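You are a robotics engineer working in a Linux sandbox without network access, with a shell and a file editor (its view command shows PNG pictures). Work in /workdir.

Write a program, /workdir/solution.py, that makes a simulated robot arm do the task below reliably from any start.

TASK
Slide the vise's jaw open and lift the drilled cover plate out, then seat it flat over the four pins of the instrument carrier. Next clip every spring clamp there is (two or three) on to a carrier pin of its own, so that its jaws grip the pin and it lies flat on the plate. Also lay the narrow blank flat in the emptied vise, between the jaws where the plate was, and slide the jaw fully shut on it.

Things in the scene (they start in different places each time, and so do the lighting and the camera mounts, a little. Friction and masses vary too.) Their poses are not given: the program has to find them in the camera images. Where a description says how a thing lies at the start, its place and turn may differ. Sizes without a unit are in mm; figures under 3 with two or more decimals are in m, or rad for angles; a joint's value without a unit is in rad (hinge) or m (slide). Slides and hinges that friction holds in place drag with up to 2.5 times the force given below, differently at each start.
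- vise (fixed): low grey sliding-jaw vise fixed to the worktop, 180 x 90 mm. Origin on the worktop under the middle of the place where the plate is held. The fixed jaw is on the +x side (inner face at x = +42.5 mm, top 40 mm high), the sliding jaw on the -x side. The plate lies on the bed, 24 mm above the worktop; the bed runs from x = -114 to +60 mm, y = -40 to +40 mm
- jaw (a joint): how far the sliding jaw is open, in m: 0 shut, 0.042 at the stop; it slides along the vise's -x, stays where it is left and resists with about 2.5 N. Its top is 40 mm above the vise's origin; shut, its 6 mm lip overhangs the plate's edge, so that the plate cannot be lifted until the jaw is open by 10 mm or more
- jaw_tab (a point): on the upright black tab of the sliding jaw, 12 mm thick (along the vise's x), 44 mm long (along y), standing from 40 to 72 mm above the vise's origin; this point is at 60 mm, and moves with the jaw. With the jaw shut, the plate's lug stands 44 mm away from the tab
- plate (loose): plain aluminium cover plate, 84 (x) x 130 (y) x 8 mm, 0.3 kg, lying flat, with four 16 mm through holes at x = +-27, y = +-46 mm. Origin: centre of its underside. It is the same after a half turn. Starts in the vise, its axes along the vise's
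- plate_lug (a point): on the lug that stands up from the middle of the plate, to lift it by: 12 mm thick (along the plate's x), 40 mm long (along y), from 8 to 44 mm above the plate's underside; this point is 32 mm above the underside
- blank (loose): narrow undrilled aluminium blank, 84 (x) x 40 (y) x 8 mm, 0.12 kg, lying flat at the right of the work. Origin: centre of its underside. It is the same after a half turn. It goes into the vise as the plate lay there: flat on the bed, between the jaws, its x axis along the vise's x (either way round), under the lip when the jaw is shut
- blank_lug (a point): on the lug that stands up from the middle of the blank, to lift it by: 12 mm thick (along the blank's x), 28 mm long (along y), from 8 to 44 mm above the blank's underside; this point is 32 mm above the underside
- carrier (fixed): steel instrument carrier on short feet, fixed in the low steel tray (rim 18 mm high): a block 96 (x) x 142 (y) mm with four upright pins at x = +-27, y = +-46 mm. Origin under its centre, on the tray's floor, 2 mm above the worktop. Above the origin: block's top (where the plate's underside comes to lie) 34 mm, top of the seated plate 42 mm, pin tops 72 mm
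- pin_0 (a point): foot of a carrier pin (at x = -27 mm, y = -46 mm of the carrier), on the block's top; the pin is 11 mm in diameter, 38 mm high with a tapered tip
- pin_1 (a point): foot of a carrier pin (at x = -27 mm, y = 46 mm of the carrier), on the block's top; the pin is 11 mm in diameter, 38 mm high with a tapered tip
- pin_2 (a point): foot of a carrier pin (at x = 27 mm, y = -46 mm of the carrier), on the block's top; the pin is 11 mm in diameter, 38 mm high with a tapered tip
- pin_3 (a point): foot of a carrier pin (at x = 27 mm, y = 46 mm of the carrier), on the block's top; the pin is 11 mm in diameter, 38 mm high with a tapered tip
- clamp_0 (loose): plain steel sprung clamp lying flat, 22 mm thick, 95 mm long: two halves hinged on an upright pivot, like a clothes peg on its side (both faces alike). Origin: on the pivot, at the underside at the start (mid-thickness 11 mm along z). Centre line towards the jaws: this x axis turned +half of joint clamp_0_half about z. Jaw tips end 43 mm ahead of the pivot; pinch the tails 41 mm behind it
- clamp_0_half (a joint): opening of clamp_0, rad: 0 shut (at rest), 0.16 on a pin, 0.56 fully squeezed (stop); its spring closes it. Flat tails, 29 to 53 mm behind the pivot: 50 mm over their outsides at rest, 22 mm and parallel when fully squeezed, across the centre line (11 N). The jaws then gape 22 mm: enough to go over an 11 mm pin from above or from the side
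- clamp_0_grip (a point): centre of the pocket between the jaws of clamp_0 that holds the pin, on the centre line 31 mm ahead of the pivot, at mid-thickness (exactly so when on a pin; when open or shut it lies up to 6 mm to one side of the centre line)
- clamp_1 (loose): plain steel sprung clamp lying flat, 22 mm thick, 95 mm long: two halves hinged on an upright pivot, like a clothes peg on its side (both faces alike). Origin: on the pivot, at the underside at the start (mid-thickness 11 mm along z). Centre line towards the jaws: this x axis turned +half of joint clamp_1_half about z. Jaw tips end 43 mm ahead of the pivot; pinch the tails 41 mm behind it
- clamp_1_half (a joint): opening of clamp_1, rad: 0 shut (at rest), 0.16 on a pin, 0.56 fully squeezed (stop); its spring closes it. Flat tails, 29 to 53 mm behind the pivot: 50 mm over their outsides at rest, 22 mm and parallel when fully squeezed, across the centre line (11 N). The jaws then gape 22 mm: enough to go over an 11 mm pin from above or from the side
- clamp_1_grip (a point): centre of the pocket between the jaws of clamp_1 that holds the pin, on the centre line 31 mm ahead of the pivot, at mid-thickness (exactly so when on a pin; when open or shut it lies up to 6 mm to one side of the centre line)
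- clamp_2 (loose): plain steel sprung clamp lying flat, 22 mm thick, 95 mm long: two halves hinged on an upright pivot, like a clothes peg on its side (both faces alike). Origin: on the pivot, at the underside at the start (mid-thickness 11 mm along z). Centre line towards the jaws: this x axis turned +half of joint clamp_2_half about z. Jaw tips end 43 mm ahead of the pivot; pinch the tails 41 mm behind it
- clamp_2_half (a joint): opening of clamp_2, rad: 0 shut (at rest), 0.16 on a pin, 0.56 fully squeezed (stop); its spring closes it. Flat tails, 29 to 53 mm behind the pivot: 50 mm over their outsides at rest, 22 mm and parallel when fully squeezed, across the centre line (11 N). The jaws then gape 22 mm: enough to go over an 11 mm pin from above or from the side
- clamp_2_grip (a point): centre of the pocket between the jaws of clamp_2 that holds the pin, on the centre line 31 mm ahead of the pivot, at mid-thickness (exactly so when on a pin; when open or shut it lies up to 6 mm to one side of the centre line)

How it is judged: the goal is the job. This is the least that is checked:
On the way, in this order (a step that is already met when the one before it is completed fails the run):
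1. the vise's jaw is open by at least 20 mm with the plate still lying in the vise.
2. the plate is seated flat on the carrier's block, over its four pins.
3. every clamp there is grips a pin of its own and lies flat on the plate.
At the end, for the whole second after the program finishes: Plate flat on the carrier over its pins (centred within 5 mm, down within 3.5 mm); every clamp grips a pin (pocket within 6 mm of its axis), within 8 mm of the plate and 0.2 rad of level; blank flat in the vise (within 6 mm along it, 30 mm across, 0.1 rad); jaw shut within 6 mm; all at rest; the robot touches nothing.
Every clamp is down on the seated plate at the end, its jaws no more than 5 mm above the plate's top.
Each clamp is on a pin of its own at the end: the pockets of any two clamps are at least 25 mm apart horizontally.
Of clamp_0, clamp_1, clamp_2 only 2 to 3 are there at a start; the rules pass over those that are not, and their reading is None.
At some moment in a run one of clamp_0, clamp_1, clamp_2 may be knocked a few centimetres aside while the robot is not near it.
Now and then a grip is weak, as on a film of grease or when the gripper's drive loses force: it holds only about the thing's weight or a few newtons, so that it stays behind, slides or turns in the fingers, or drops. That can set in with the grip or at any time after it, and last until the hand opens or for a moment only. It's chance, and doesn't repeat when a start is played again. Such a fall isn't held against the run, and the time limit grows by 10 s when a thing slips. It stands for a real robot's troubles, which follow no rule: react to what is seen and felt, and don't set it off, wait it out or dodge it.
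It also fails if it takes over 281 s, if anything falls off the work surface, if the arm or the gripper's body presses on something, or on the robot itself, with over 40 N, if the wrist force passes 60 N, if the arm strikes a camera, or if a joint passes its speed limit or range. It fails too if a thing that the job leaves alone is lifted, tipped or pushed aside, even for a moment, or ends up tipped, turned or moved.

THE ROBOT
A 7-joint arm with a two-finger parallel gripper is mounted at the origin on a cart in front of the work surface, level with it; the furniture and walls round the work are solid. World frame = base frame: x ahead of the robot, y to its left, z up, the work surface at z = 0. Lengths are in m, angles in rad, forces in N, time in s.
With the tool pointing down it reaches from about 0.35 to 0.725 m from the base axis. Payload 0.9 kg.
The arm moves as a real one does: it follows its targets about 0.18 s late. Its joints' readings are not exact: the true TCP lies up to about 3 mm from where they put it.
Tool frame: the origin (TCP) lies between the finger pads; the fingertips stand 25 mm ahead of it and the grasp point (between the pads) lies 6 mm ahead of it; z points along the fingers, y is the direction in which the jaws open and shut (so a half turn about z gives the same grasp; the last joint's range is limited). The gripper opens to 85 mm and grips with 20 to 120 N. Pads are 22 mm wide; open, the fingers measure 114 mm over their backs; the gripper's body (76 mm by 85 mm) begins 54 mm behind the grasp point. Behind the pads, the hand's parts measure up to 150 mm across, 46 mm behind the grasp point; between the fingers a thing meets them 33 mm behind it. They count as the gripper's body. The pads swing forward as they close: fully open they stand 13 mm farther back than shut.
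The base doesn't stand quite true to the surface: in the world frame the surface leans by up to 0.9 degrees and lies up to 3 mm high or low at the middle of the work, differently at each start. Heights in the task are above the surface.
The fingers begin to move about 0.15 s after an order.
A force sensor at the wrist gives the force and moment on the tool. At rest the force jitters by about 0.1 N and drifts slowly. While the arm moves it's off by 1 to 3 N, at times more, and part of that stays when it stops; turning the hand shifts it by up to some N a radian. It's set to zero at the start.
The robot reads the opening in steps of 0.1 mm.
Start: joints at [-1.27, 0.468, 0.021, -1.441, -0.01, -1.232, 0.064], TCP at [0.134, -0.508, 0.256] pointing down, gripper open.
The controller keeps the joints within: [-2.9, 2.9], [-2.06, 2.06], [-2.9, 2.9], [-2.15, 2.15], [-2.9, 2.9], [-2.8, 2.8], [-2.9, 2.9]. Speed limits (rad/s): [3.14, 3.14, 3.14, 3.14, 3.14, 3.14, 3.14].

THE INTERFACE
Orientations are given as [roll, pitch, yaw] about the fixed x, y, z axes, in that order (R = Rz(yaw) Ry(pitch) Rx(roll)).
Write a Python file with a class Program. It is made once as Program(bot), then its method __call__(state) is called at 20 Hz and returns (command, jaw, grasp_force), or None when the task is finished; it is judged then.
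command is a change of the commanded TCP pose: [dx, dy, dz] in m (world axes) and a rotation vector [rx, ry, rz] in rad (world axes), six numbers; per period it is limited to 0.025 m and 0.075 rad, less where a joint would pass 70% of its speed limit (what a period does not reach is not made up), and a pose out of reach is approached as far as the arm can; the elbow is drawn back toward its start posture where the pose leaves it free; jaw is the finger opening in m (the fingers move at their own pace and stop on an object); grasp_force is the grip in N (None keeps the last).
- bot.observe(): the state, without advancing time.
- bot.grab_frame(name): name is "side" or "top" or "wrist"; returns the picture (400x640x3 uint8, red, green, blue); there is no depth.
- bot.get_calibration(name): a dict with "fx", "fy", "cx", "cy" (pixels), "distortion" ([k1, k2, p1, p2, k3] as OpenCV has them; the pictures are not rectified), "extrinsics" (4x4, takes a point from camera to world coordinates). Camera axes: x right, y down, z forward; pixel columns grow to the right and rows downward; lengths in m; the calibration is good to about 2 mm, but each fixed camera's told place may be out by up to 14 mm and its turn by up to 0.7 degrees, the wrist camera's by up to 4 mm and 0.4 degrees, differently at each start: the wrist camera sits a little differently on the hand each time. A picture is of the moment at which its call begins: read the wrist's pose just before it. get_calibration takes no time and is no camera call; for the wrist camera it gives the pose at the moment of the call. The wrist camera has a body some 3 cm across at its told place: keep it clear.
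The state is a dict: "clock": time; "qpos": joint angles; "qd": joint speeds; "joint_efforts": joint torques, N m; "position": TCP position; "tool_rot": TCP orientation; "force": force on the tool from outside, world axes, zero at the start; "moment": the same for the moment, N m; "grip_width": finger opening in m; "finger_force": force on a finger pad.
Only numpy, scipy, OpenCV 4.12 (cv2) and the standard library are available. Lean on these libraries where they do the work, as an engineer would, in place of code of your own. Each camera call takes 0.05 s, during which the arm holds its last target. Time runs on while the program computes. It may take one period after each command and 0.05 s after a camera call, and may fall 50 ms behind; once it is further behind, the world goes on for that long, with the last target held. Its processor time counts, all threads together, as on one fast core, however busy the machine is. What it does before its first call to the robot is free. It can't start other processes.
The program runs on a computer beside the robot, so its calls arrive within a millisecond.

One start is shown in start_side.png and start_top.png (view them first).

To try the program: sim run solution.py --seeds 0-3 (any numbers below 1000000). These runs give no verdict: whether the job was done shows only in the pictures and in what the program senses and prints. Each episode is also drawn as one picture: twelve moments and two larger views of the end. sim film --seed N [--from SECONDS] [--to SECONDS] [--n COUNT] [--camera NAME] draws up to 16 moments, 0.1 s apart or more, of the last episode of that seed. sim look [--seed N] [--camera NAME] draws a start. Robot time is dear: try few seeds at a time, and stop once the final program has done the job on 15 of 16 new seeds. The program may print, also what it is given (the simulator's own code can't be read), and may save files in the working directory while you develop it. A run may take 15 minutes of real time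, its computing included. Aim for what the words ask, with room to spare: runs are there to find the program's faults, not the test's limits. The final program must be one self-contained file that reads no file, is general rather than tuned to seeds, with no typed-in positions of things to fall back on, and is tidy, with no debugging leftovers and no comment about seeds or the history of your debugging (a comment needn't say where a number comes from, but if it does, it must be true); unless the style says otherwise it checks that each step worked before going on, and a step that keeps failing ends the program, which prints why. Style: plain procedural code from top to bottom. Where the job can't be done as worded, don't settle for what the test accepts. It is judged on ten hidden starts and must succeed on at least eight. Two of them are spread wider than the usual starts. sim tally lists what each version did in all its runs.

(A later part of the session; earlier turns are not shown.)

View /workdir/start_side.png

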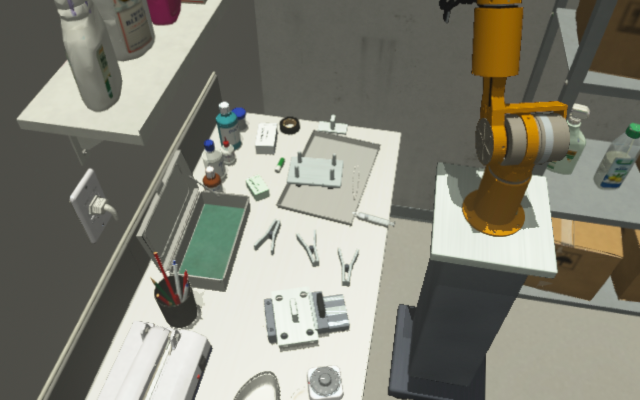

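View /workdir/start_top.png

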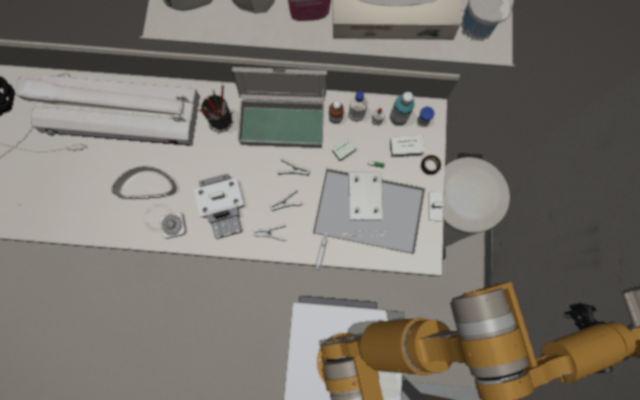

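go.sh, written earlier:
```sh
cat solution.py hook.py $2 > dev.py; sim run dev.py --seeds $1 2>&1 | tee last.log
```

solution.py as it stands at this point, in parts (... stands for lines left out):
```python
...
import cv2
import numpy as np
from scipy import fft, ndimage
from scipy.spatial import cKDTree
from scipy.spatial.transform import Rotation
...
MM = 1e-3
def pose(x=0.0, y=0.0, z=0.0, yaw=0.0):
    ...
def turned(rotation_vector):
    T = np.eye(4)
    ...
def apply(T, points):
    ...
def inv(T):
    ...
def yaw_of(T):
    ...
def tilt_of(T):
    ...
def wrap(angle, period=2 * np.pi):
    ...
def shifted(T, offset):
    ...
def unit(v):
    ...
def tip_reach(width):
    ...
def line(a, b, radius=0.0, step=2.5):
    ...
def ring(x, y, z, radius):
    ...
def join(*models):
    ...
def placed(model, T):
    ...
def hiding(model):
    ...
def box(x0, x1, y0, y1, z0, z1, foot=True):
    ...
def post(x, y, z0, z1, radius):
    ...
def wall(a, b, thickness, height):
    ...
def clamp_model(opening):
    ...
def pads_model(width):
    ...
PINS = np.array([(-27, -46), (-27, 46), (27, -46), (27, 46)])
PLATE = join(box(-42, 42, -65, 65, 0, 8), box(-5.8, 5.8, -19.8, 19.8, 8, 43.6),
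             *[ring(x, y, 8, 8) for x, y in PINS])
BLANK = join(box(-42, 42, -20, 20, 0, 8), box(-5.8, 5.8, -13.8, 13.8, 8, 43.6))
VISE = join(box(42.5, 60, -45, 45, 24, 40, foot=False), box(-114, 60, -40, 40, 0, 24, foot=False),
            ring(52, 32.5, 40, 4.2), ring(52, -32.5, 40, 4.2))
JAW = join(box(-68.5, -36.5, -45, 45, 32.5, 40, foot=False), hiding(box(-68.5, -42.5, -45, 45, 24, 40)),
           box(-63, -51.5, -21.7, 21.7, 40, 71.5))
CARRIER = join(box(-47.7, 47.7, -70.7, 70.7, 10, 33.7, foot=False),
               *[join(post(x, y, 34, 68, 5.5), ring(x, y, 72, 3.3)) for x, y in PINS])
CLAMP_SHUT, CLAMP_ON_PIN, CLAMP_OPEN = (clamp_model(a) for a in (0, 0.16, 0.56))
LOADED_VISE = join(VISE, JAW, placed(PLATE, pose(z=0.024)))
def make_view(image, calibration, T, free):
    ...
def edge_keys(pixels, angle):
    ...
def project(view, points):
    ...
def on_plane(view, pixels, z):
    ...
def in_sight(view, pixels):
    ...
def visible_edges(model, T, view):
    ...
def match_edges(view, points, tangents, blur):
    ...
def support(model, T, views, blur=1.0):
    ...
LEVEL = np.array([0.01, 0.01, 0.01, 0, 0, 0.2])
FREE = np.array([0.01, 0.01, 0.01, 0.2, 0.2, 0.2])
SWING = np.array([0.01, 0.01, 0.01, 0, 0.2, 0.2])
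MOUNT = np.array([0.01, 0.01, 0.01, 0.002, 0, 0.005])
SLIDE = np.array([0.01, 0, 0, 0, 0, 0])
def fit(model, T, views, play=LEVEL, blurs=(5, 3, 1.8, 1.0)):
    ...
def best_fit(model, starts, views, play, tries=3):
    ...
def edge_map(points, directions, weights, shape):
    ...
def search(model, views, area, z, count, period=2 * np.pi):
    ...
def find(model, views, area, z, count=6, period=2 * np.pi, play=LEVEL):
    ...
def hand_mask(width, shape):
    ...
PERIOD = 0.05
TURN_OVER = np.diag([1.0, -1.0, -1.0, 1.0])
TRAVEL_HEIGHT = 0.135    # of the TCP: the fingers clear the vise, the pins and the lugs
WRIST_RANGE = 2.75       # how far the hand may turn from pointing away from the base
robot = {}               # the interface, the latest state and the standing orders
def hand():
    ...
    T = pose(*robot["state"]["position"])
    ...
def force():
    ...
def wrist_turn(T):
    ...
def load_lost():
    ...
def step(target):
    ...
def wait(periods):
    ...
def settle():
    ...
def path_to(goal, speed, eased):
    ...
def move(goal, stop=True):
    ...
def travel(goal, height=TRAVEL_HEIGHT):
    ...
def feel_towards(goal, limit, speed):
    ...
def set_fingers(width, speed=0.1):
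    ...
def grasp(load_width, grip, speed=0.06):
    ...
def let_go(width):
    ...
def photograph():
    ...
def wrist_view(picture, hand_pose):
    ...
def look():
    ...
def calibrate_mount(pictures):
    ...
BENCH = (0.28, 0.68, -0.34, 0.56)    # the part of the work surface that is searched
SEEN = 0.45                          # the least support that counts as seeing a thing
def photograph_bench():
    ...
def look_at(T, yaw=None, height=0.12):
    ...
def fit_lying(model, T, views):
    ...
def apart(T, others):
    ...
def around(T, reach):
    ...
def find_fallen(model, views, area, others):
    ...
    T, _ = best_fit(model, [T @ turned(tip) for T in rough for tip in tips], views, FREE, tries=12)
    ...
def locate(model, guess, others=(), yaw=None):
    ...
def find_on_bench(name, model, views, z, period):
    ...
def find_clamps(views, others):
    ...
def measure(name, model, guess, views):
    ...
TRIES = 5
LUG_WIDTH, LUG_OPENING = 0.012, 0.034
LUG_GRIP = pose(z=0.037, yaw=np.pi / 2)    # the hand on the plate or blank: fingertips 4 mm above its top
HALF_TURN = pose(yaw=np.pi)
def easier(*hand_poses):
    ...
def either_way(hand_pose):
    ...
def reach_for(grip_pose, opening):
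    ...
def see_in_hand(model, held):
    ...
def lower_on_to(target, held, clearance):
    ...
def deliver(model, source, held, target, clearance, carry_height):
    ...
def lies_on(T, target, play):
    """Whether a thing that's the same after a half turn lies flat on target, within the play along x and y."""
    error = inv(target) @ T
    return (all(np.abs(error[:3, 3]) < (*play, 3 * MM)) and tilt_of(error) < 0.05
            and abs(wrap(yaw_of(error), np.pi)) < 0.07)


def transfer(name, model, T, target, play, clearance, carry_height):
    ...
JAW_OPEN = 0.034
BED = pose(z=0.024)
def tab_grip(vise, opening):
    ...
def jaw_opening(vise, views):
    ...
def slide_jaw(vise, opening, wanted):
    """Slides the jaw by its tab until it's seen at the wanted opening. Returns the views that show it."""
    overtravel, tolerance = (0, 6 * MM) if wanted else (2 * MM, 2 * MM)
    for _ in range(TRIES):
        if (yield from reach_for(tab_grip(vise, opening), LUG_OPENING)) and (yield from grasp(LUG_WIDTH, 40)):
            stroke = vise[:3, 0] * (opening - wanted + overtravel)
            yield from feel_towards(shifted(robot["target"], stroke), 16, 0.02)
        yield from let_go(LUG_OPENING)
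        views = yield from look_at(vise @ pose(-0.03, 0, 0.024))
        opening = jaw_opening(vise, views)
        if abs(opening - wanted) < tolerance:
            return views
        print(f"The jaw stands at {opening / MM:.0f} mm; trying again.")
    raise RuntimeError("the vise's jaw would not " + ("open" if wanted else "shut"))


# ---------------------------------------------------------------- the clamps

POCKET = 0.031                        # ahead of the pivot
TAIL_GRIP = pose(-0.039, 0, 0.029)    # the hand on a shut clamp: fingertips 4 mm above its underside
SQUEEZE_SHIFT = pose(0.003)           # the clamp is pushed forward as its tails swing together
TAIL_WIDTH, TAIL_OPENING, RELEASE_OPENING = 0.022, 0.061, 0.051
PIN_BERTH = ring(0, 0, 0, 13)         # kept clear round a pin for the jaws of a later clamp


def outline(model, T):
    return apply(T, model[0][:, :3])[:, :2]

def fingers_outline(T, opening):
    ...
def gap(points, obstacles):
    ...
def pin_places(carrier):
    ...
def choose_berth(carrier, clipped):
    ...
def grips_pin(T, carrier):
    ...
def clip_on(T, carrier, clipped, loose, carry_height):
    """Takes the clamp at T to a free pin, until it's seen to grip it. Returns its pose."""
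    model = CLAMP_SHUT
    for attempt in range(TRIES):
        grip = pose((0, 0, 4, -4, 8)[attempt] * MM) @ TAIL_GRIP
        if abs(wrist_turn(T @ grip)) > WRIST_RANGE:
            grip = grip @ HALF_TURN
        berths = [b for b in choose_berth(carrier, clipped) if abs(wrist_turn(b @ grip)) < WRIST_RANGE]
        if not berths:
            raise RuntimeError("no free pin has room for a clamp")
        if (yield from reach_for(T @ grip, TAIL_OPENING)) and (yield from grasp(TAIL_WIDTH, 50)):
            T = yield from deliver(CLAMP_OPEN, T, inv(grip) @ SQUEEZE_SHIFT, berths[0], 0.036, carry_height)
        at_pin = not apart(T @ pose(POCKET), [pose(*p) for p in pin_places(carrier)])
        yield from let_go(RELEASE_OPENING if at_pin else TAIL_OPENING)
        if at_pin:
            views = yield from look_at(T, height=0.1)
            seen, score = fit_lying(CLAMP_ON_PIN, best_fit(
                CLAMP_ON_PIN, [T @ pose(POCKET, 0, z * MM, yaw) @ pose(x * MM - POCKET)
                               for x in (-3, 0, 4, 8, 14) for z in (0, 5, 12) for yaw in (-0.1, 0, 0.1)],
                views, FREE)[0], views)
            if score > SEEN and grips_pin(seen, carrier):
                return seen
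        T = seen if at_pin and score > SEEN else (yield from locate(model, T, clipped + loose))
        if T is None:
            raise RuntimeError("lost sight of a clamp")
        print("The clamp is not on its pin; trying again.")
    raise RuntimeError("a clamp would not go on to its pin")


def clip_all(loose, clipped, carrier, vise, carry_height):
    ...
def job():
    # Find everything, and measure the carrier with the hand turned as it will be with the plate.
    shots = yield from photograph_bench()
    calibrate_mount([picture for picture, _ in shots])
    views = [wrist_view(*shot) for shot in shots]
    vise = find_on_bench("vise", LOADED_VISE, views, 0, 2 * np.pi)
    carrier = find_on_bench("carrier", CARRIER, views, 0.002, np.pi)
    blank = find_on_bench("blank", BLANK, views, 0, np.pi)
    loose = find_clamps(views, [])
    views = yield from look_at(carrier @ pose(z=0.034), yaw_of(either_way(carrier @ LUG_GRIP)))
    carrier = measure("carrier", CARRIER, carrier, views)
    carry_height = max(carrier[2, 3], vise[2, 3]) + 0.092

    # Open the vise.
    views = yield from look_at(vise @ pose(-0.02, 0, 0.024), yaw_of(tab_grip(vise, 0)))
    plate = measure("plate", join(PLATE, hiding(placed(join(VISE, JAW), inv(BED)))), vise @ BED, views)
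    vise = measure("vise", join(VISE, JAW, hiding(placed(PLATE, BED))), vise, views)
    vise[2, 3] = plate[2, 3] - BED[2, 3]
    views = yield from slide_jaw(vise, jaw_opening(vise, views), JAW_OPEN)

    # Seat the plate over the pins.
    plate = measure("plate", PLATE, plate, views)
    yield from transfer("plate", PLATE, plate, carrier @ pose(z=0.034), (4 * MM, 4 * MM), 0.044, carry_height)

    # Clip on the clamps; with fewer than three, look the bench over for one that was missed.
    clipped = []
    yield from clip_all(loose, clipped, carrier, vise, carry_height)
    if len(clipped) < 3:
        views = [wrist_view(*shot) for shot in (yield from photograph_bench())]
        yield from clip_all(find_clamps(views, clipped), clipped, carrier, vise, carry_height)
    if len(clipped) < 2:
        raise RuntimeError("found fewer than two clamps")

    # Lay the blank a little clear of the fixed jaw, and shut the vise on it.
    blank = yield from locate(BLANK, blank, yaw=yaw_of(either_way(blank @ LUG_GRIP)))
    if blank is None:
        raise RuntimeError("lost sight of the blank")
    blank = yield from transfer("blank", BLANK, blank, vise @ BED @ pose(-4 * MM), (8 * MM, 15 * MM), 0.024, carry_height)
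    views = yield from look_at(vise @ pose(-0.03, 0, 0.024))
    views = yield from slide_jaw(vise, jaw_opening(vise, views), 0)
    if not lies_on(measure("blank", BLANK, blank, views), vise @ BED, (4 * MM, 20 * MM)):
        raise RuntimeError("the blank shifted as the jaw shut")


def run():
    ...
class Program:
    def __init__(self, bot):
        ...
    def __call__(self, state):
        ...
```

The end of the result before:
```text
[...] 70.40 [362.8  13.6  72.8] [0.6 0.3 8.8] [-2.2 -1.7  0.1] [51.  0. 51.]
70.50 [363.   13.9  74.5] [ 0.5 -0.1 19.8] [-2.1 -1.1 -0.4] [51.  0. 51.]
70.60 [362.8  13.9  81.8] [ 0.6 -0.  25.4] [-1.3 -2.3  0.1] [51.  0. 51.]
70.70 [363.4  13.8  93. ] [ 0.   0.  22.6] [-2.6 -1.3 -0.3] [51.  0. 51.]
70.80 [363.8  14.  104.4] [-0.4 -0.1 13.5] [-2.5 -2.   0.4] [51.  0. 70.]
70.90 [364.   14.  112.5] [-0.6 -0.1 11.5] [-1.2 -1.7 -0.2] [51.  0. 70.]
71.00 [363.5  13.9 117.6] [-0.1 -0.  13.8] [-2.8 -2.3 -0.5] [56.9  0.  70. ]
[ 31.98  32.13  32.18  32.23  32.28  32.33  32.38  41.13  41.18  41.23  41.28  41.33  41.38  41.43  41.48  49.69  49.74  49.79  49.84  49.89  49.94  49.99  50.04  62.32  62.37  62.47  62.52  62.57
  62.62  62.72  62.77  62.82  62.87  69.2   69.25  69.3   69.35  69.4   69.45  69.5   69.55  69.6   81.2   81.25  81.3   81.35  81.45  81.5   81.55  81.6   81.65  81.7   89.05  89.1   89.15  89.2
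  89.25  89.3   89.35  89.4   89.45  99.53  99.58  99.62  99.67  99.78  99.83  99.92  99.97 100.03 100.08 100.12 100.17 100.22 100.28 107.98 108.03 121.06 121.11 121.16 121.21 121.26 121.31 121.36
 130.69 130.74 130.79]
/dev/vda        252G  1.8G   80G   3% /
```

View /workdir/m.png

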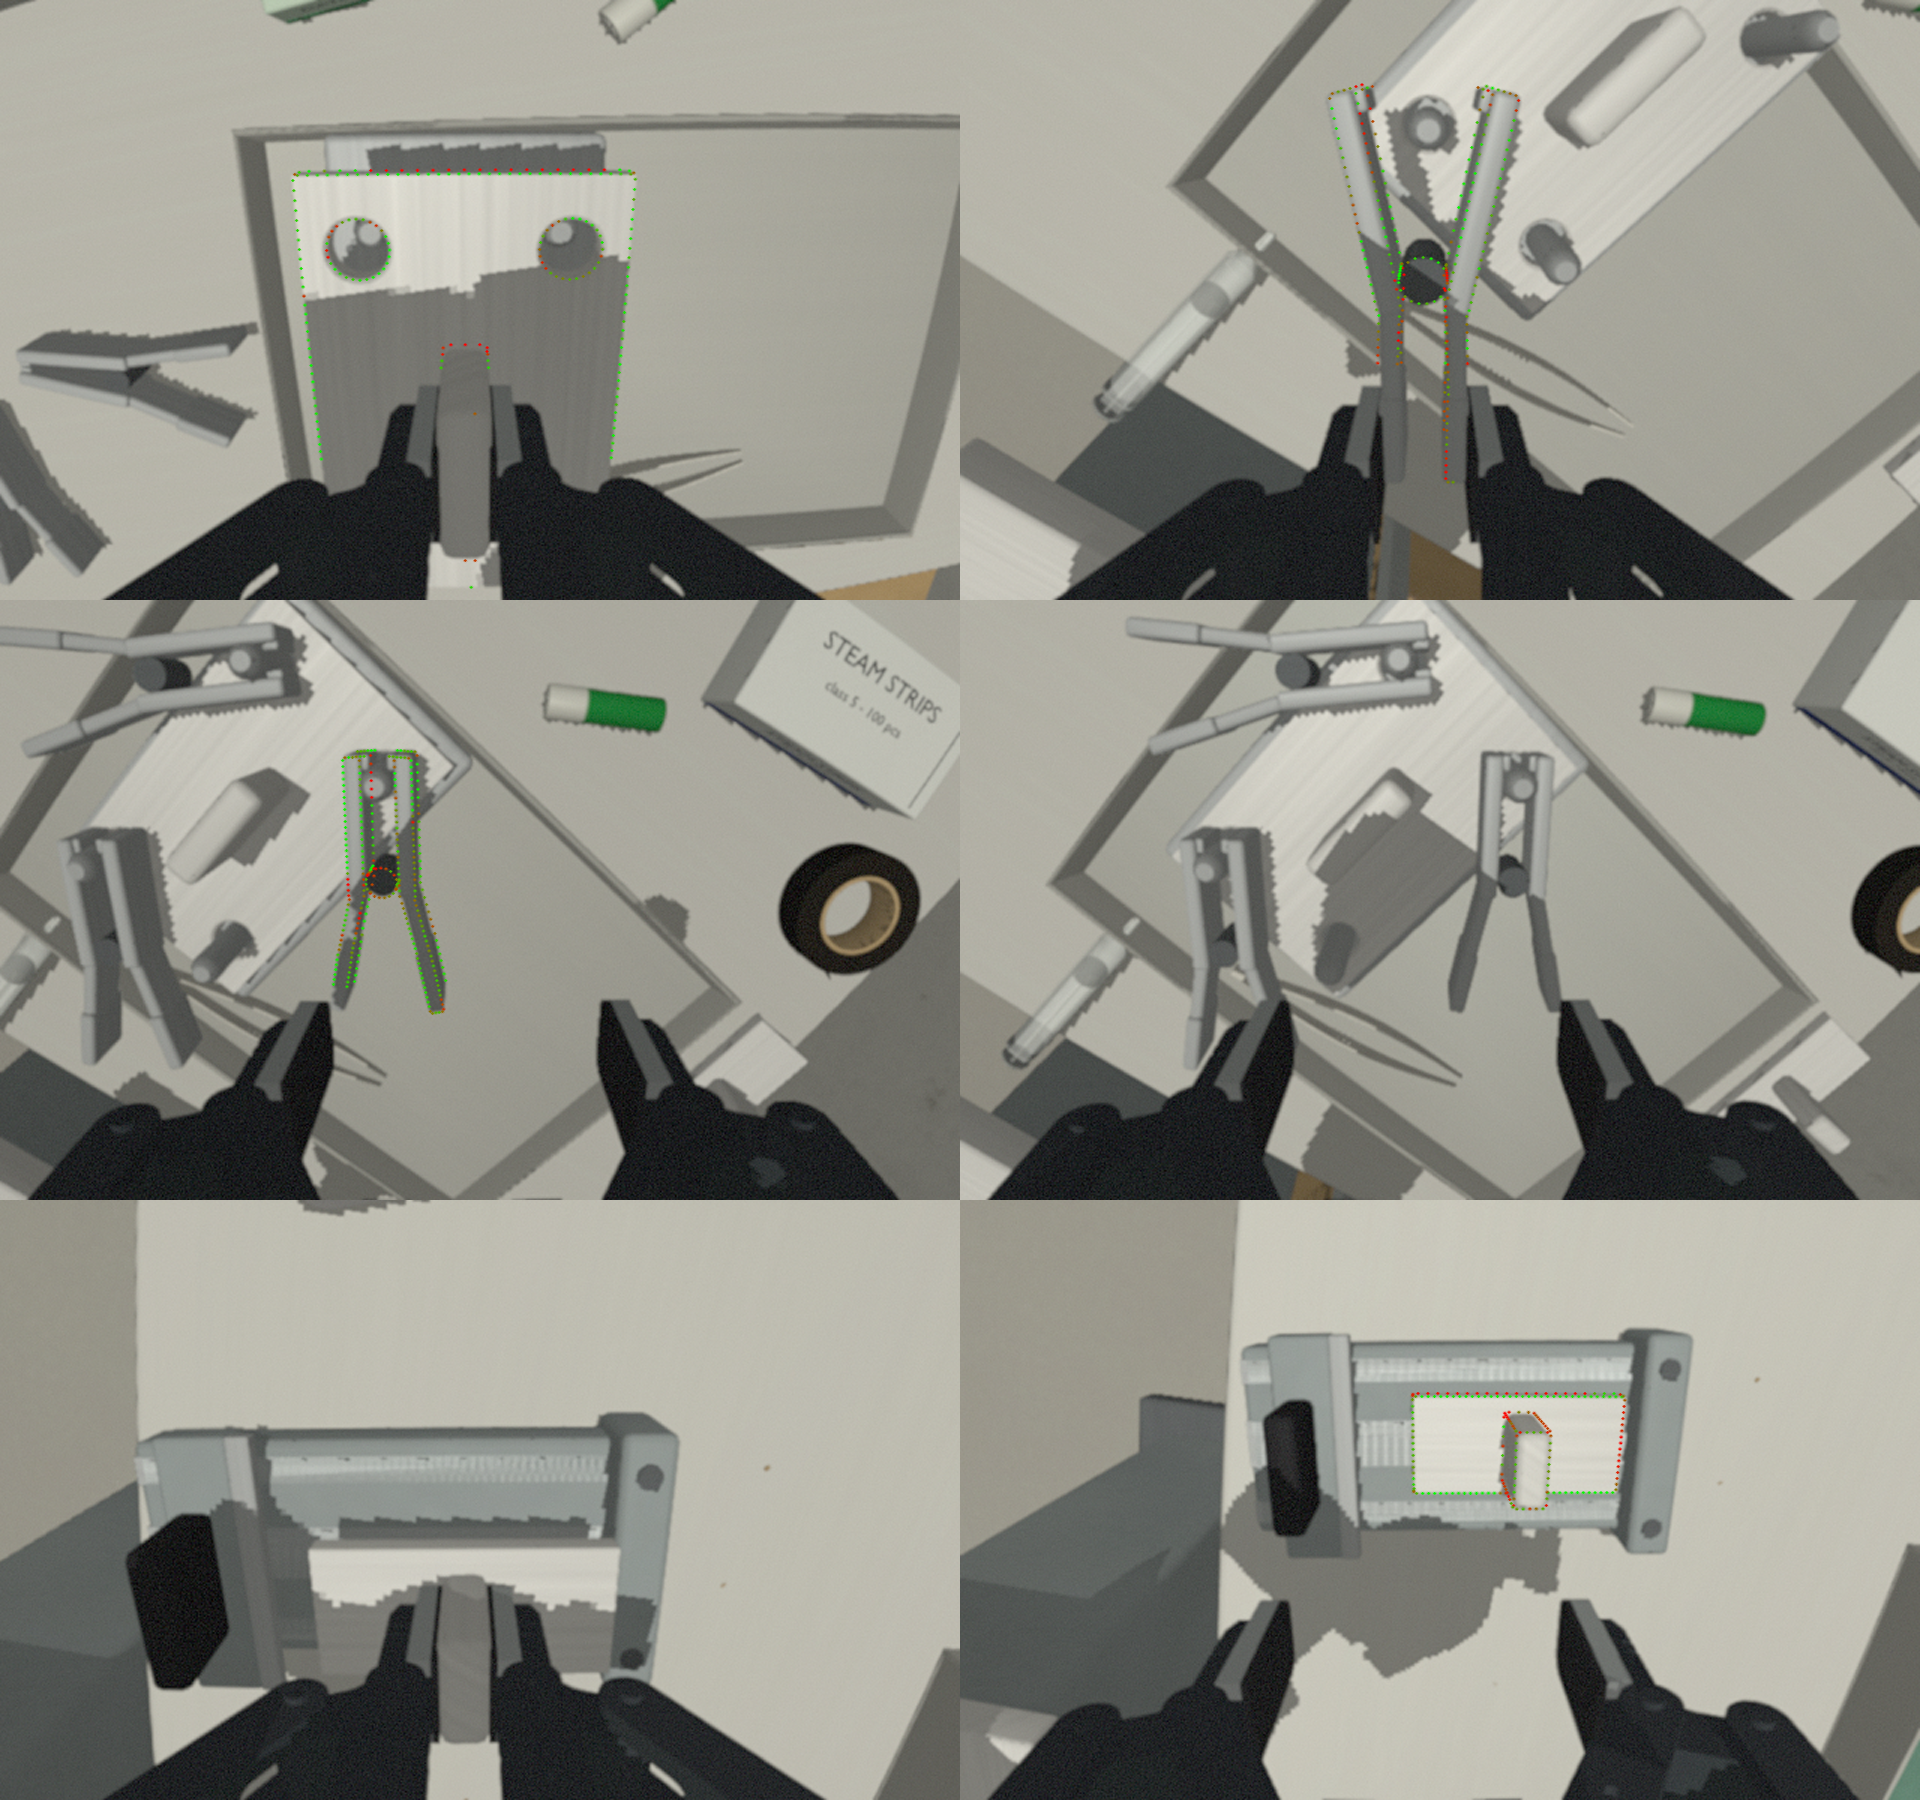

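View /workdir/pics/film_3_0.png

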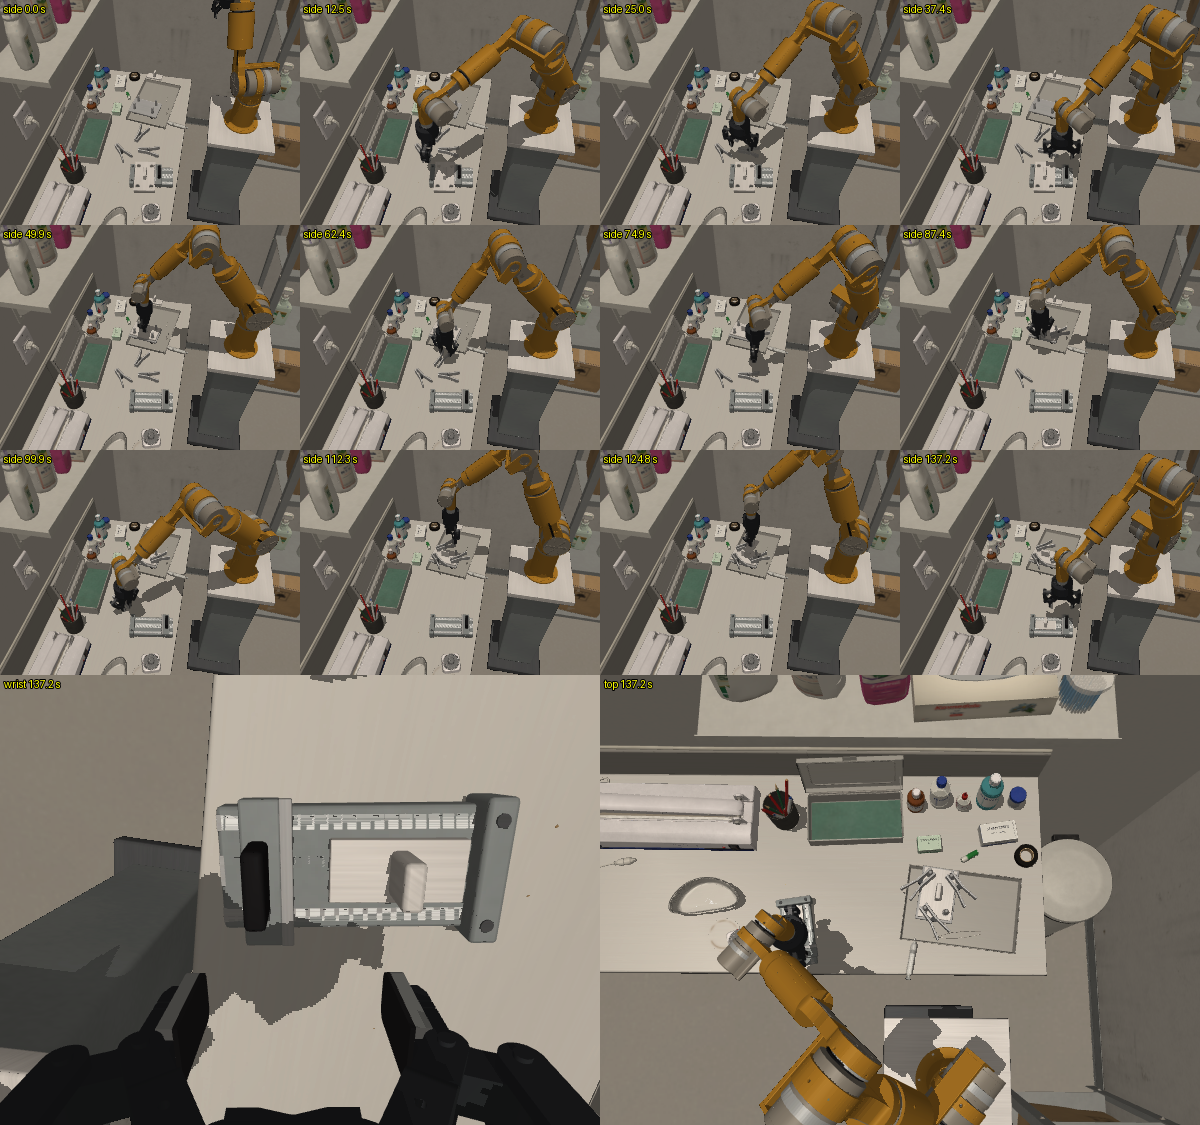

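```bash
cd /workdir; cat > ed.py <<'E'
def ed(*pairs,f='solution.py'):
    s=open(f).read()
    for a,b in zip(pairs[::2],pairs[1::2]):
        assert s.count(a)==1,(s.count(a),a)
        s=s.replace(a,b)
    open(f,'w').write(s)
E
python3 - <<'E'
from ed import ed
ed('else (2 * MM, 2 * MM)','else (14 * MM, 2 * MM)',
'inv(grip) @ SQUEEZE_SHIFT, berths[0], 0.036','inv(grip) @ SQUEEZE_SHIFT, berths[0] @ SQUEEZE_SHIFT, 0.036',
'SQUEEZE_SHIFT = pose(0.003) ','SQUEEZE_SHIFT = pose(0.004) ',
'(*play, 3 * MM)','(*play, 4 * MM)',
'''    yield from transfer("plate", PLATE, plate, carrier @ pose(z=0.034), (4 * MM, 4 * MM), 0.044, carry_height)
''','''    plate = yield from transfer("plate", PLATE, plate, carrier @ pose(z=0.034), (4 * MM, 4 * MM), 0.044, carry_height)
    carrier[2, 3] = plate[2, 3] - 0.034
''',
'0.022, 0.061, 0.051','0.021, 0.061, 0.051')
E
time sh go.sh 1-4
```

```text
seed 1: ran (156.12 s, 15.12 s of it while the program computed)
  peaks (forces smoothed over 0.04 s; joint_speed as a share of its limit): {'wrist_N': 28.36, 'joint_speed': 0.52}
  printed:
    LOG d/r95346.pkl
    12.4 calibrate_mount  None [-1.6 3.0 3.2 | 0.1 t0.0](0.75, [0])
    12.4 find_on_bench vise [479.8 337.1 -3.6 | 29.6 t0.0](0.51, [1, 2]) 
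    12.4 find_on_bench carrier [465.7 -57.6 -2.2 | 90.2 t0.0](0.54, [1, 2]) 
    12.4 find_on_bench blank [431.7 -237.3 -2.1 | -0.6 t0.0](0.61, [1, 2]) 
    12.4 find_clamps  [489.3 220.9 -5.7 | -136.7 t0.0](0.64, [1, 2]) [368.6 167.0 -3.2 | -85.2 t0.0](0.46, [1, 2]) 
    23.1 measure carrier [466.5 -58.2 -1.5 | 90.1 t0.0](0.74, [8, 9]) 
    28.1 measure plate [478.9 335.8 21.5 | 30.0 t0.0](0.68, [10, 11]) 
    28.1 measure vise [479.7 336.3 -5.7 | 29.9 t0.0](0.58, [10, 11]) 
    28.1 jaw_opening  -0.0005 
    32.3 grasp True w11.3 f39
    38.3 jaw_opening  0.0310 
    38.3 measure plate [479.1 335.7 21.8 | 29.9 t0.0](0.71, [12, 13]) 
    42.3 grasp True w11.0 f78
    43.2 see_in_hand  [0.8 0.2 -37.8 | -90.0 t0.0] 0.75/0.75 t0.0 v14
    47.3 see_in_hand  [0.6 0.1 -37.8 | -90.1 t0.0] 0.77/0.77 t0.2 v15
    51.2 lower_on_to True [ 0.4 -0.2  1.3]
    54.9 locate [466.7 -58.6 34.2 | 90.0 t0.0](0.67, [16, 17]) 
    54.9 lies_on  True [-0.4 -0.2 1.7 | -0.0 t0.0]
    59.5 locate [369.2 165.6 -0.8 | -85.4 t0.0](0.71, [18, 19]) 
    64.3 grasp True w20.1 f49
    65.2 see_in_hand  [43.5 0.6 -31.4 | 0.1 t0.0] 0.60/0.63 t2.8 v20
    69.7 see_in_hand  [43.8 0.6 -30.2 | -0.4 t0.0] 0.57/0.57 t0.8 v21
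    73.4 lower_on_to True [-0.3 -0.4 -1.3]
    76.9 grips_pin  True ('[399.0 -53.7 42.6 | 45.4 t0.0](0.65, [22, 23])', array([ 0.1,  0.5, -0.4]))
    83.0 locate [488.4 222.5 -2.3 | -136.7 t0.0](0.71, [24, 25]) 
    90.9 grasp True w20.0 f49
    92.2 see_in_hand  [-45.0 0.3 -34.3 | -179.1 t0.0] 0.55/0.57 t2.2 v26
    96.0 see_in_hand  [-47.8 0.4 -37.0 | -179.5 t0.0] 0.53/0.56 t2.8 v27
    99.4 lower_on_to True [-0.3 -0.3 -4.3]
    103.3 grips_pin  True ('[487.2 -9.2 41.3 | -40.6 t0.0](0.64, [28, 29])', array([ 2.4, -0.2,  0.9]))
    116.4 find_clamps   
    123.8 locate [433.2 -238.3 -1.1 | -1.0 t0.0](0.68, [37, 38]) 
    128.3 grasp True w11.0 f78
    129.2 see_in_hand  [-0.5 0.1 -38.6 | 89.9 t0.0] 0.73/0.77 t3.1 v39
    135.4 see_in_hand  [-0.5 0.1 -38.7 | 89.8 t0.0] 0.69/0.71 t2.8 v40
    138.2 lower_on_to True [ 0.1 -0.2 -0.4]
    142.1 locate [476.6 334.6 20.9 | -149.7 t0.0](0.58, [41, 42]) 
    142.1 lies_on  True [0.5 0.0 -0.5 | -179.6 t0.0]
    144.8 jaw_opening  0.0311 
    148.3 grasp True w11.3 f39
    154.5 jaw_opening  -0.0007 
    154.5 measure blank [479.2 335.3 19.8 | -150.2 t0.0](0.54, [45, 46]) 
    154.5 lies_on  True [-0.9 -0.7 -1.7 | 179.9 t0.0]
    The job is done.
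seed 2: ran (163.51 s, 15.21 s of it while the program computed)
  peaks (forces smoothed over 0.04 s; joint_speed as a share of its limit): {'wrist_N': 26.7, 'joint_speed': 0.51}
  printed:
    LOG d/r95346.pkl
    12.4 calibrate_mount  None [-3.1 -0.2 2.1 | -0.2 t0.1](0.76, [0])
    12.4 find_on_bench vise [411.2 366.4 -1.6 | 11.2 t0.0](0.49, [1, 2]) 
    12.4 find_on_bench carrier [461.2 -1.4 -2.9 | 83.8 t0.0](0.53, [1, 2]) 
    12.4 find_on_bench blank [438.3 -239.9 -6.7 | 1.4 t0.0](0.65, [1, 2]) 
    12.4 find_clamps  [536.8 199.1 -4.2 | 80.5 t0.0](0.52, [1, 2]) [461.6 228.6 -3.2 | -99.1 t0.0](0.5, [1, 2]) [368.8 176.3 -9.1 | -93.3 t0.0](0.45, [1, 2]) 
    23.3 measure carrier [461.1 -2.3 -3.3 | 83.4 t0.0](0.73, [8, 9]) 
    28.0 measure plate [411.3 366.6 24.7 | 10.2 t0.0](0.66, [10, 11]) 
    28.0 measure vise [412.1 363.1 -0.0 | 10.3 t0.0](0.53, [10, 11]) 
    28.0 jaw_opening  0.0013 
    32.2 grasp True w11.3 f39
    38.0 jaw_opening  0.0298 
    38.0 measure plate [411.7 366.5 24.4 | 10.2 t0.0](0.69, [12, 13]) 
    42.0 grasp True w11.0 f78
    42.9 see_in_hand  [0.3 -0.2 -37.3 | -90.0 t0.0] 0.78/0.79 t0.4 v14
    46.8 see_in_hand  [0.3 -0.2 -37.5 | -89.9 t0.0] 0.75/0.75 t0.4 v15
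    50.2 lower_on_to False [ 0.1 -0.6  8.7]
    51.5 see_in_hand  [0.2 -0.0 -44.3 | -89.8 t0.0] 0.76/0.76 t0.5 v16
    55.2 lower_on_to True [ 0.2 -0.6  1.8]
    58.8 locate [461.3 -2.9 32.1 | -96.8 t0.0](0.61, [17, 18]) 
    58.8 lies_on  True [-0.6 -0.3 1.4 | 179.8 t0.0]
    63.8 locate [370.9 174.6 -1.6 | -93.4 t0.0](0.64, [19, 20]) 
    68.7 grasp True w20.1 f49
    69.6 see_in_hand  [43.8 0.0 -29.8 | -0.2 t0.0] 0.63/0.65 t1.5 v21
    74.0 see_in_hand  [43.7 0.1 -29.8 | -0.3 t0.0] 0.59/0.59 t0.5 v22
    77.4 lower_on_to True [-0.1 -0.7 -0.6]
    81.0 grips_pin  True ('[392.7 11.6 39.6 | 35.4 t0.0](0.64, [23, 24])', array([ 0.6, -0. ,  0.5]))
    86.6 locate [461.2 228.5 -0.3 | -100.2 t0.0](0.66, [25, 26]) 
    91.7 grasp True w20.1 f49
    92.6 see_in_hand  [43.7 -0.1 -30.0 | -0.7 t0.0] 0.62/0.63 t1.5 v27
    97.2 see_in_hand  [43.6 0.1 -30.2 | -0.7 t0.0] 0.61/0.61 t0.4 v28
    100.8 lower_on_to True [ 0.1 -0.8 -1.1]
    104.4 grips_pin  True ('[478.6 -52.4 41.4 | 35.7 t0.0](0.71, [29, 30])', array([-0.2,  0. , -1.3]))
    108.3 locate [537.2 200.0 -0.4 | 80.0 t0.0](0.67, [31, 32]) 
    113.3 grasp True w20.1 f49
    114.2 see_in_hand  [44.3 0.4 -31.7 | 0.3 t0.0] 0.64/0.64 t0.9 v33
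    117.2 see_in_hand  [44.6 0.2 -31.0 | 0.3 t0.0] 0.62/0.63 t0.7 v34
    120.8 lower_on_to True [ 0.1 -0.5 -0.6]
    124.4 grips_pin  True ('[529.7 -3.6 39.7 | 129.2 t0.0](0.7, [35, 36])', array([-0.8,  1. ,  0.4]))
    131.3 locate [439.3 -239.1 -8.5 | -178.6 t0.0](0.55, [37, 38]) 
    135.8 grasp True w11.1 f85
    137.1 see_in_hand  [-3.3 0.0 -38.3 | -90.0 t4.9] 0.75/0.83 t4.8 v39
    142.9 see_in_hand  [-1.5 0.0 -38.2 | -89.9 t0.0] 0.83/0.84 t6.9 v40
    145.9 lower_on_to True [ 0.1 -0.2 -1.5]
    149.7 locate [409.5 362.7 22.4 | -169.9 t0.0](0.56, [41, 42]) 
    149.7 lies_on  True [1.3 0.0 -2.4 | 179.8 t0.0]
    152.3 jaw_opening  0.0298 
    155.9 grasp True w11.3 f39
    161.9 jaw_opening  -0.0005 
    161.9 measure blank [412.0 363.1 22.6 | -169.9 t0.0](0.6, [45, 46]) 
    161.9 lies_on  True [-0.1 -0.0 -2.1 | 179.8 t0.0]
    The job is done.
seed 3: ran (146.69 s, 14.89 s of it while the program computed)
  peaks (forces smoothed over 0.04 s; joint_speed as a share of its limit): {'wrist_N': 32.82, 'joint_speed': 0.57}
  printed:
    LOG d/r95346.pkl
    12.4 calibrate_mount  None [0.2 0.1 4.4 | -0.0 t0.1](0.76, [0])
    12.4 find_on_bench vise [433.1 407.3 -5.0 | 21.9 t0.0](0.51, [1, 2]) 
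    12.4 find_on_bench carrier [467.9 -50.0 -4.8 | 89.7 t0.0](0.53, [1, 2]) 
    12.4 find_on_bench blank [437.6 -239.6 -7.2 | 5.1 t0.0](0.61, [1, 2]) 
    12.4 find_clamps  [532.5 213.3 -2.9 | -16.4 t0.0](0.63, [1, 2]) [420.2 250.7 -7.7 | -114.0 t0.0](0.51, [1, 2]) 
    22.5 measure carrier [467.8 -50.8 -5.2 | 89.6 t0.0](0.67, [8, 9]) 
    27.3 measure plate [432.9 405.8 21.7 | 21.3 t0.0](0.61, [10, 11]) 
    27.3 measure vise [433.2 406.3 -4.7 | 21.0 t0.0](0.53, [10, 11]) 
    27.3 jaw_opening  0.0006 
    31.6 grasp True w11.5 f40
    37.6 jaw_opening  0.0321 
    37.6 measure plate [433.1 405.7 21.7 | 21.3 t0.0](0.64, [12, 13]) 
    41.6 grasp True w11.0 f78
    42.5 see_in_hand  [1.3 -0.2 -38.1 | -90.1 t0.0] 0.66/0.65 t0.6 v14
    46.5 see_in_hand  [1.1 -0.3 -38.4 | -90.1 t0.0] 0.69/0.70 t0.6 v15
    50.3 lower_on_to True [-0.1 -0.9  2.7]
    53.9 locate [467.8 -51.3 31.0 | -90.3 t0.0](0.6, [16, 17]) 
    53.9 lies_on  True [-0.5 -0.0 2.3 | -179.9 t0.0]
    58.1 locate [532.4 218.4 -2.0 | -18.7 t0.0](0.63, [18, 19]) 
    62.7 grasp True w20.1 f49
    63.6 see_in_hand  [43.3 -0.0 -30.7 | -0.2 t0.0] 0.59/0.63 t4.3 v20
    66.3 see_in_hand  [43.2 0.2 -30.6 | -0.3 t0.0] 0.57/0.59 t5.0 v21
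    69.6 lower_on_to True [-0.2 -0.2 -2.4]
    73.6 grips_pin  True ('[400.0 -56.1 38.4 | -44.7 t0.0](0.55, [22, 23])', array([-0.6,  0. ,  0.6]))
    77.7 locate [421.4 249.6 -3.6 | -114.5 t0.0](0.66, [24, 25]) 
    82.9 grasp True w20.1 f49
    83.8 see_in_hand  [45.4 -0.2 -32.3 | -0.5 t4.9] 0.53/0.60 t5.0 v26
    88.8 see_in_hand  [43.9 -0.0 -30.3 | -0.6 t0.0] 0.57/0.61 t0.6 v27
    92.4 lower_on_to True [ 0.2 -0.7 -0.5]
    96.2 grips_pin  True ('[490.4 -98.0 41.2 | 40.0 t0.0](0.63, [28, 29])', array([-0.5,  0.2, -2.2]))
    107.3 find_clamps   
    114.6 locate [439.6 -239.0 -9.2 | -173.8 t0.0](0.53, [37, 38]) 
    119.3 grasp True w11.1 f91
    120.2 see_in_hand  [-0.9 0.4 -37.4 | -89.7 t2.7] 0.69/0.74 t2.6 v39
    126.0 see_in_hand  [-0.2 0.5 -37.5 | -89.7 t0.0] 0.72/0.74 t1.2 v40
    129.0 lower_on_to True [ 0.1 -0.1 -0.5]
    132.8 locate [430.9 405.5 19.9 | 20.1 t0.0](0.54, [41, 42]) 
    132.8 lies_on  True [1.6 0.1 -1.8 | -0.9 t0.0]
    135.3 jaw_opening  0.0321 
    139.0 grasp True w11.3 f39
    145.1 jaw_opening  0.0002 
    145.1 measure blank [432.6 406.3 19.4 | 20.8 t0.0](0.52, [45, 46]) 
    145.1 lies_on  True [-0.5 0.2 -2.4 | -0.2 t0.0]
    The job is done.
seed 4: ran (168.53 s, 16.03 s of it while the program computed)
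  peaks (forces smoothed over 0.04 s; joint_speed as a share of its limit): {'wrist_N': 29.89, 'joint_speed': 0.48}
  printed:
    LOG d/r95346.pkl
    12.4 calibrate_mount  None [0.5 0.2 -0.4 | 0.1 t0.0](0.75, [0])
    12.4 find_on_bench vise [410.8 356.4 -0.1 | 10.0 t0.0](0.54, [1, 2]) 
    12.4 find_on_bench carrier [470.6 -11.0 0.2 | 89.2 t0.0](0.55, [1, 2]) 
    12.4 find_on_bench blank [437.9 -238.6 0.1 | -2.0 t0.0](0.67, [1, 2]) 
    12.4 find_clamps  [512.8 253.3 0.5 | 103.2 t0.0](0.52, [1, 2]) [451.0 189.2 -0.9 | 89.9 t0.0](0.49, [1, 2]) [373.3 165.3 -0.2 | -86.7 t0.0](0.47, [1, 2]) 
    24.1 measure carrier [471.8 -11.3 1.6 | 89.1 t0.0](0.67, [8, 9]) 
    28.7 measure plate [410.8 355.3 25.0 | 10.0 t0.0](0.68, [10, 11]) 
    28.7 measure vise [410.3 356.7 0.1 | 9.8 t0.0](0.57, [10, 11]) 
    28.7 jaw_opening  0.0001 
    32.9 grasp True w11.3 f39
    38.7 jaw_opening  0.0314 
    38.7 measure plate [411.0 355.2 25.0 | 10.1 t0.0](0.69, [12, 13]) 
    42.7 grasp True w11.0 f79
    43.6 see_in_hand  [0.7 0.1 -37.9 | -90.0 t0.0] 0.73/0.72 t0.4 v14
    47.3 see_in_hand  [0.8 -0.0 -38.1 | -90.0 t0.0] 0.70/0.71 t0.3 v15
    51.2 lower_on_to True [ 0.2 -0.2  1.3]
    54.9 locate [471.7 -11.7 37.4 | -90.9 t0.0](0.68, [16, 17]) 
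    54.9 lies_on  True [-0.3 0.1 1.9 | 179.9 t0.0]
    59.6 locate [373.4 164.4 1.9 | -86.5 t0.0](0.68, [18, 19]) 
    64.4 grasp True w20.2 f48
    65.3 see_in_hand  [43.6 0.7 -31.3 | 1.3 t0.0] 0.65/0.48 t8.8 v20
    67.9 see_in_hand  [43.8 1.1 -41.9 | -0.7 t0.0] 0.49/0.49 t15.8 v21
    71.1 lower_on_to True [ 0.  -0.4 -4.1]
    74.6 grips_pin  False ('[403.5 -16.7 52.3 | -44.2 t0.0](0.65, [22, 23])', array([-0.6,  0.3, -6.9]))
    The clamp is not on its pin; trying again.
    78.8 grasp True w20.0 f52
    79.8 see_in_hand  [42.4 0.2 -33.0 | 0.3 t0.0] 0.66/0.66 t0.6 v24
    81.1 see_in_hand  [42.6 0.3 -32.6 | 0.3 t0.0] 0.66/0.65 t1.2 v25
    84.2 lower_on_to True [-0.1  0.  -1.8]
    87.8 grips_pin  True ('[403.2 -15.6 46.3 | -45.3 t0.0](0.66, [26, 27])', array([ 0.3,  0.3, -0.9]))
    93.2 locate [451.5 188.4 1.3 | 89.4 t0.0](0.68, [28, 29]) 
    98.2 grasp True w20.0 f49
    99.1 see_in_hand  [44.8 -0.1 -31.7 | -0.5 t0.0] 0.62/0.64 t1.1 v30
    102.1 see_in_hand  [44.8 -0.1 -31.7 | -0.0 t0.0] 0.63/0.64 t3.1 v31
    105.7 lower_on_to True [ 0.3 -0.7 -2. ]
    109.4 grips_pin  True ('[493.9 -59.0 44.6 | 39.7 t0.0](0.71, [32, 33])', array([-0.1,  0.4,  0.9]))
    113.6 locate [512.5 253.0 0.6 | 103.6 t0.0](0.69, [34, 35]) 
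    118.7 grasp True w20.0 f49
    119.6 see_in_hand  [44.7 0.0 -30.9 | -0.1 t0.0] 0.64/0.67 t3.6 v36
    122.6 see_in_hand  [44.8 0.0 -31.2 | 0.1 t0.0] 0.63/0.65 t3.0 v37
    126.2 lower_on_to True [ 0.1 -0.4 -1.9]
    129.7 grips_pin  True ('[540.0 -6.5 44.4 | 134.5 t0.0](0.7, [38, 39])', array([-0.5,  0.5,  1. ]))
    136.9 locate [439.4 -238.1 -0.3 | -2.2 t0.0](0.57, [40, 41]) 
    141.3 grasp True w11.0 f81
    142.4 see_in_hand  [-2.2 -0.2 -36.9 | 90.0 t2.8] 0.72/0.79 t2.7 v42
    148.3 see_in_hand  [-2.5 0.1 -37.6 | 90.1 t2.8] 0.70/0.76 t0.1 v43
    151.2 lower_on_to True [ 0.2 -0.2 -0.2]
    155.0 locate [407.2 357.0 24.1 | -170.2 t0.0](0.62, [44, 45]) 
    155.0 lies_on  True [1.0 0.7 -0.9 | -180.0 t0.0]
    157.5 jaw_opening  0.0310 
    161.1 grasp True w11.3 f39
    167.1 jaw_opening  -0.0013 
    167.1 measure blank [410.7 357.4 22.4 | -169.8 t0.0](0.62, [48, 49]) 
    167.1 lies_on  True [0.6 0.5 -2.6 | -179.6 t0.0]
    The job is done.
seed 1 drawn, picture: /workdir/pics/film_7_1.png
seed 2 drawn, picture: /workdir/pics/film_7_2.png
seed 3 drawn, picture: /workdir/pics/film_7_3.png
seed 4 drawn, picture: /workdir/pics/film_7_4.png
4 run

real	6m26.468s
user	0m0.059s
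sys	0m0.009s
```

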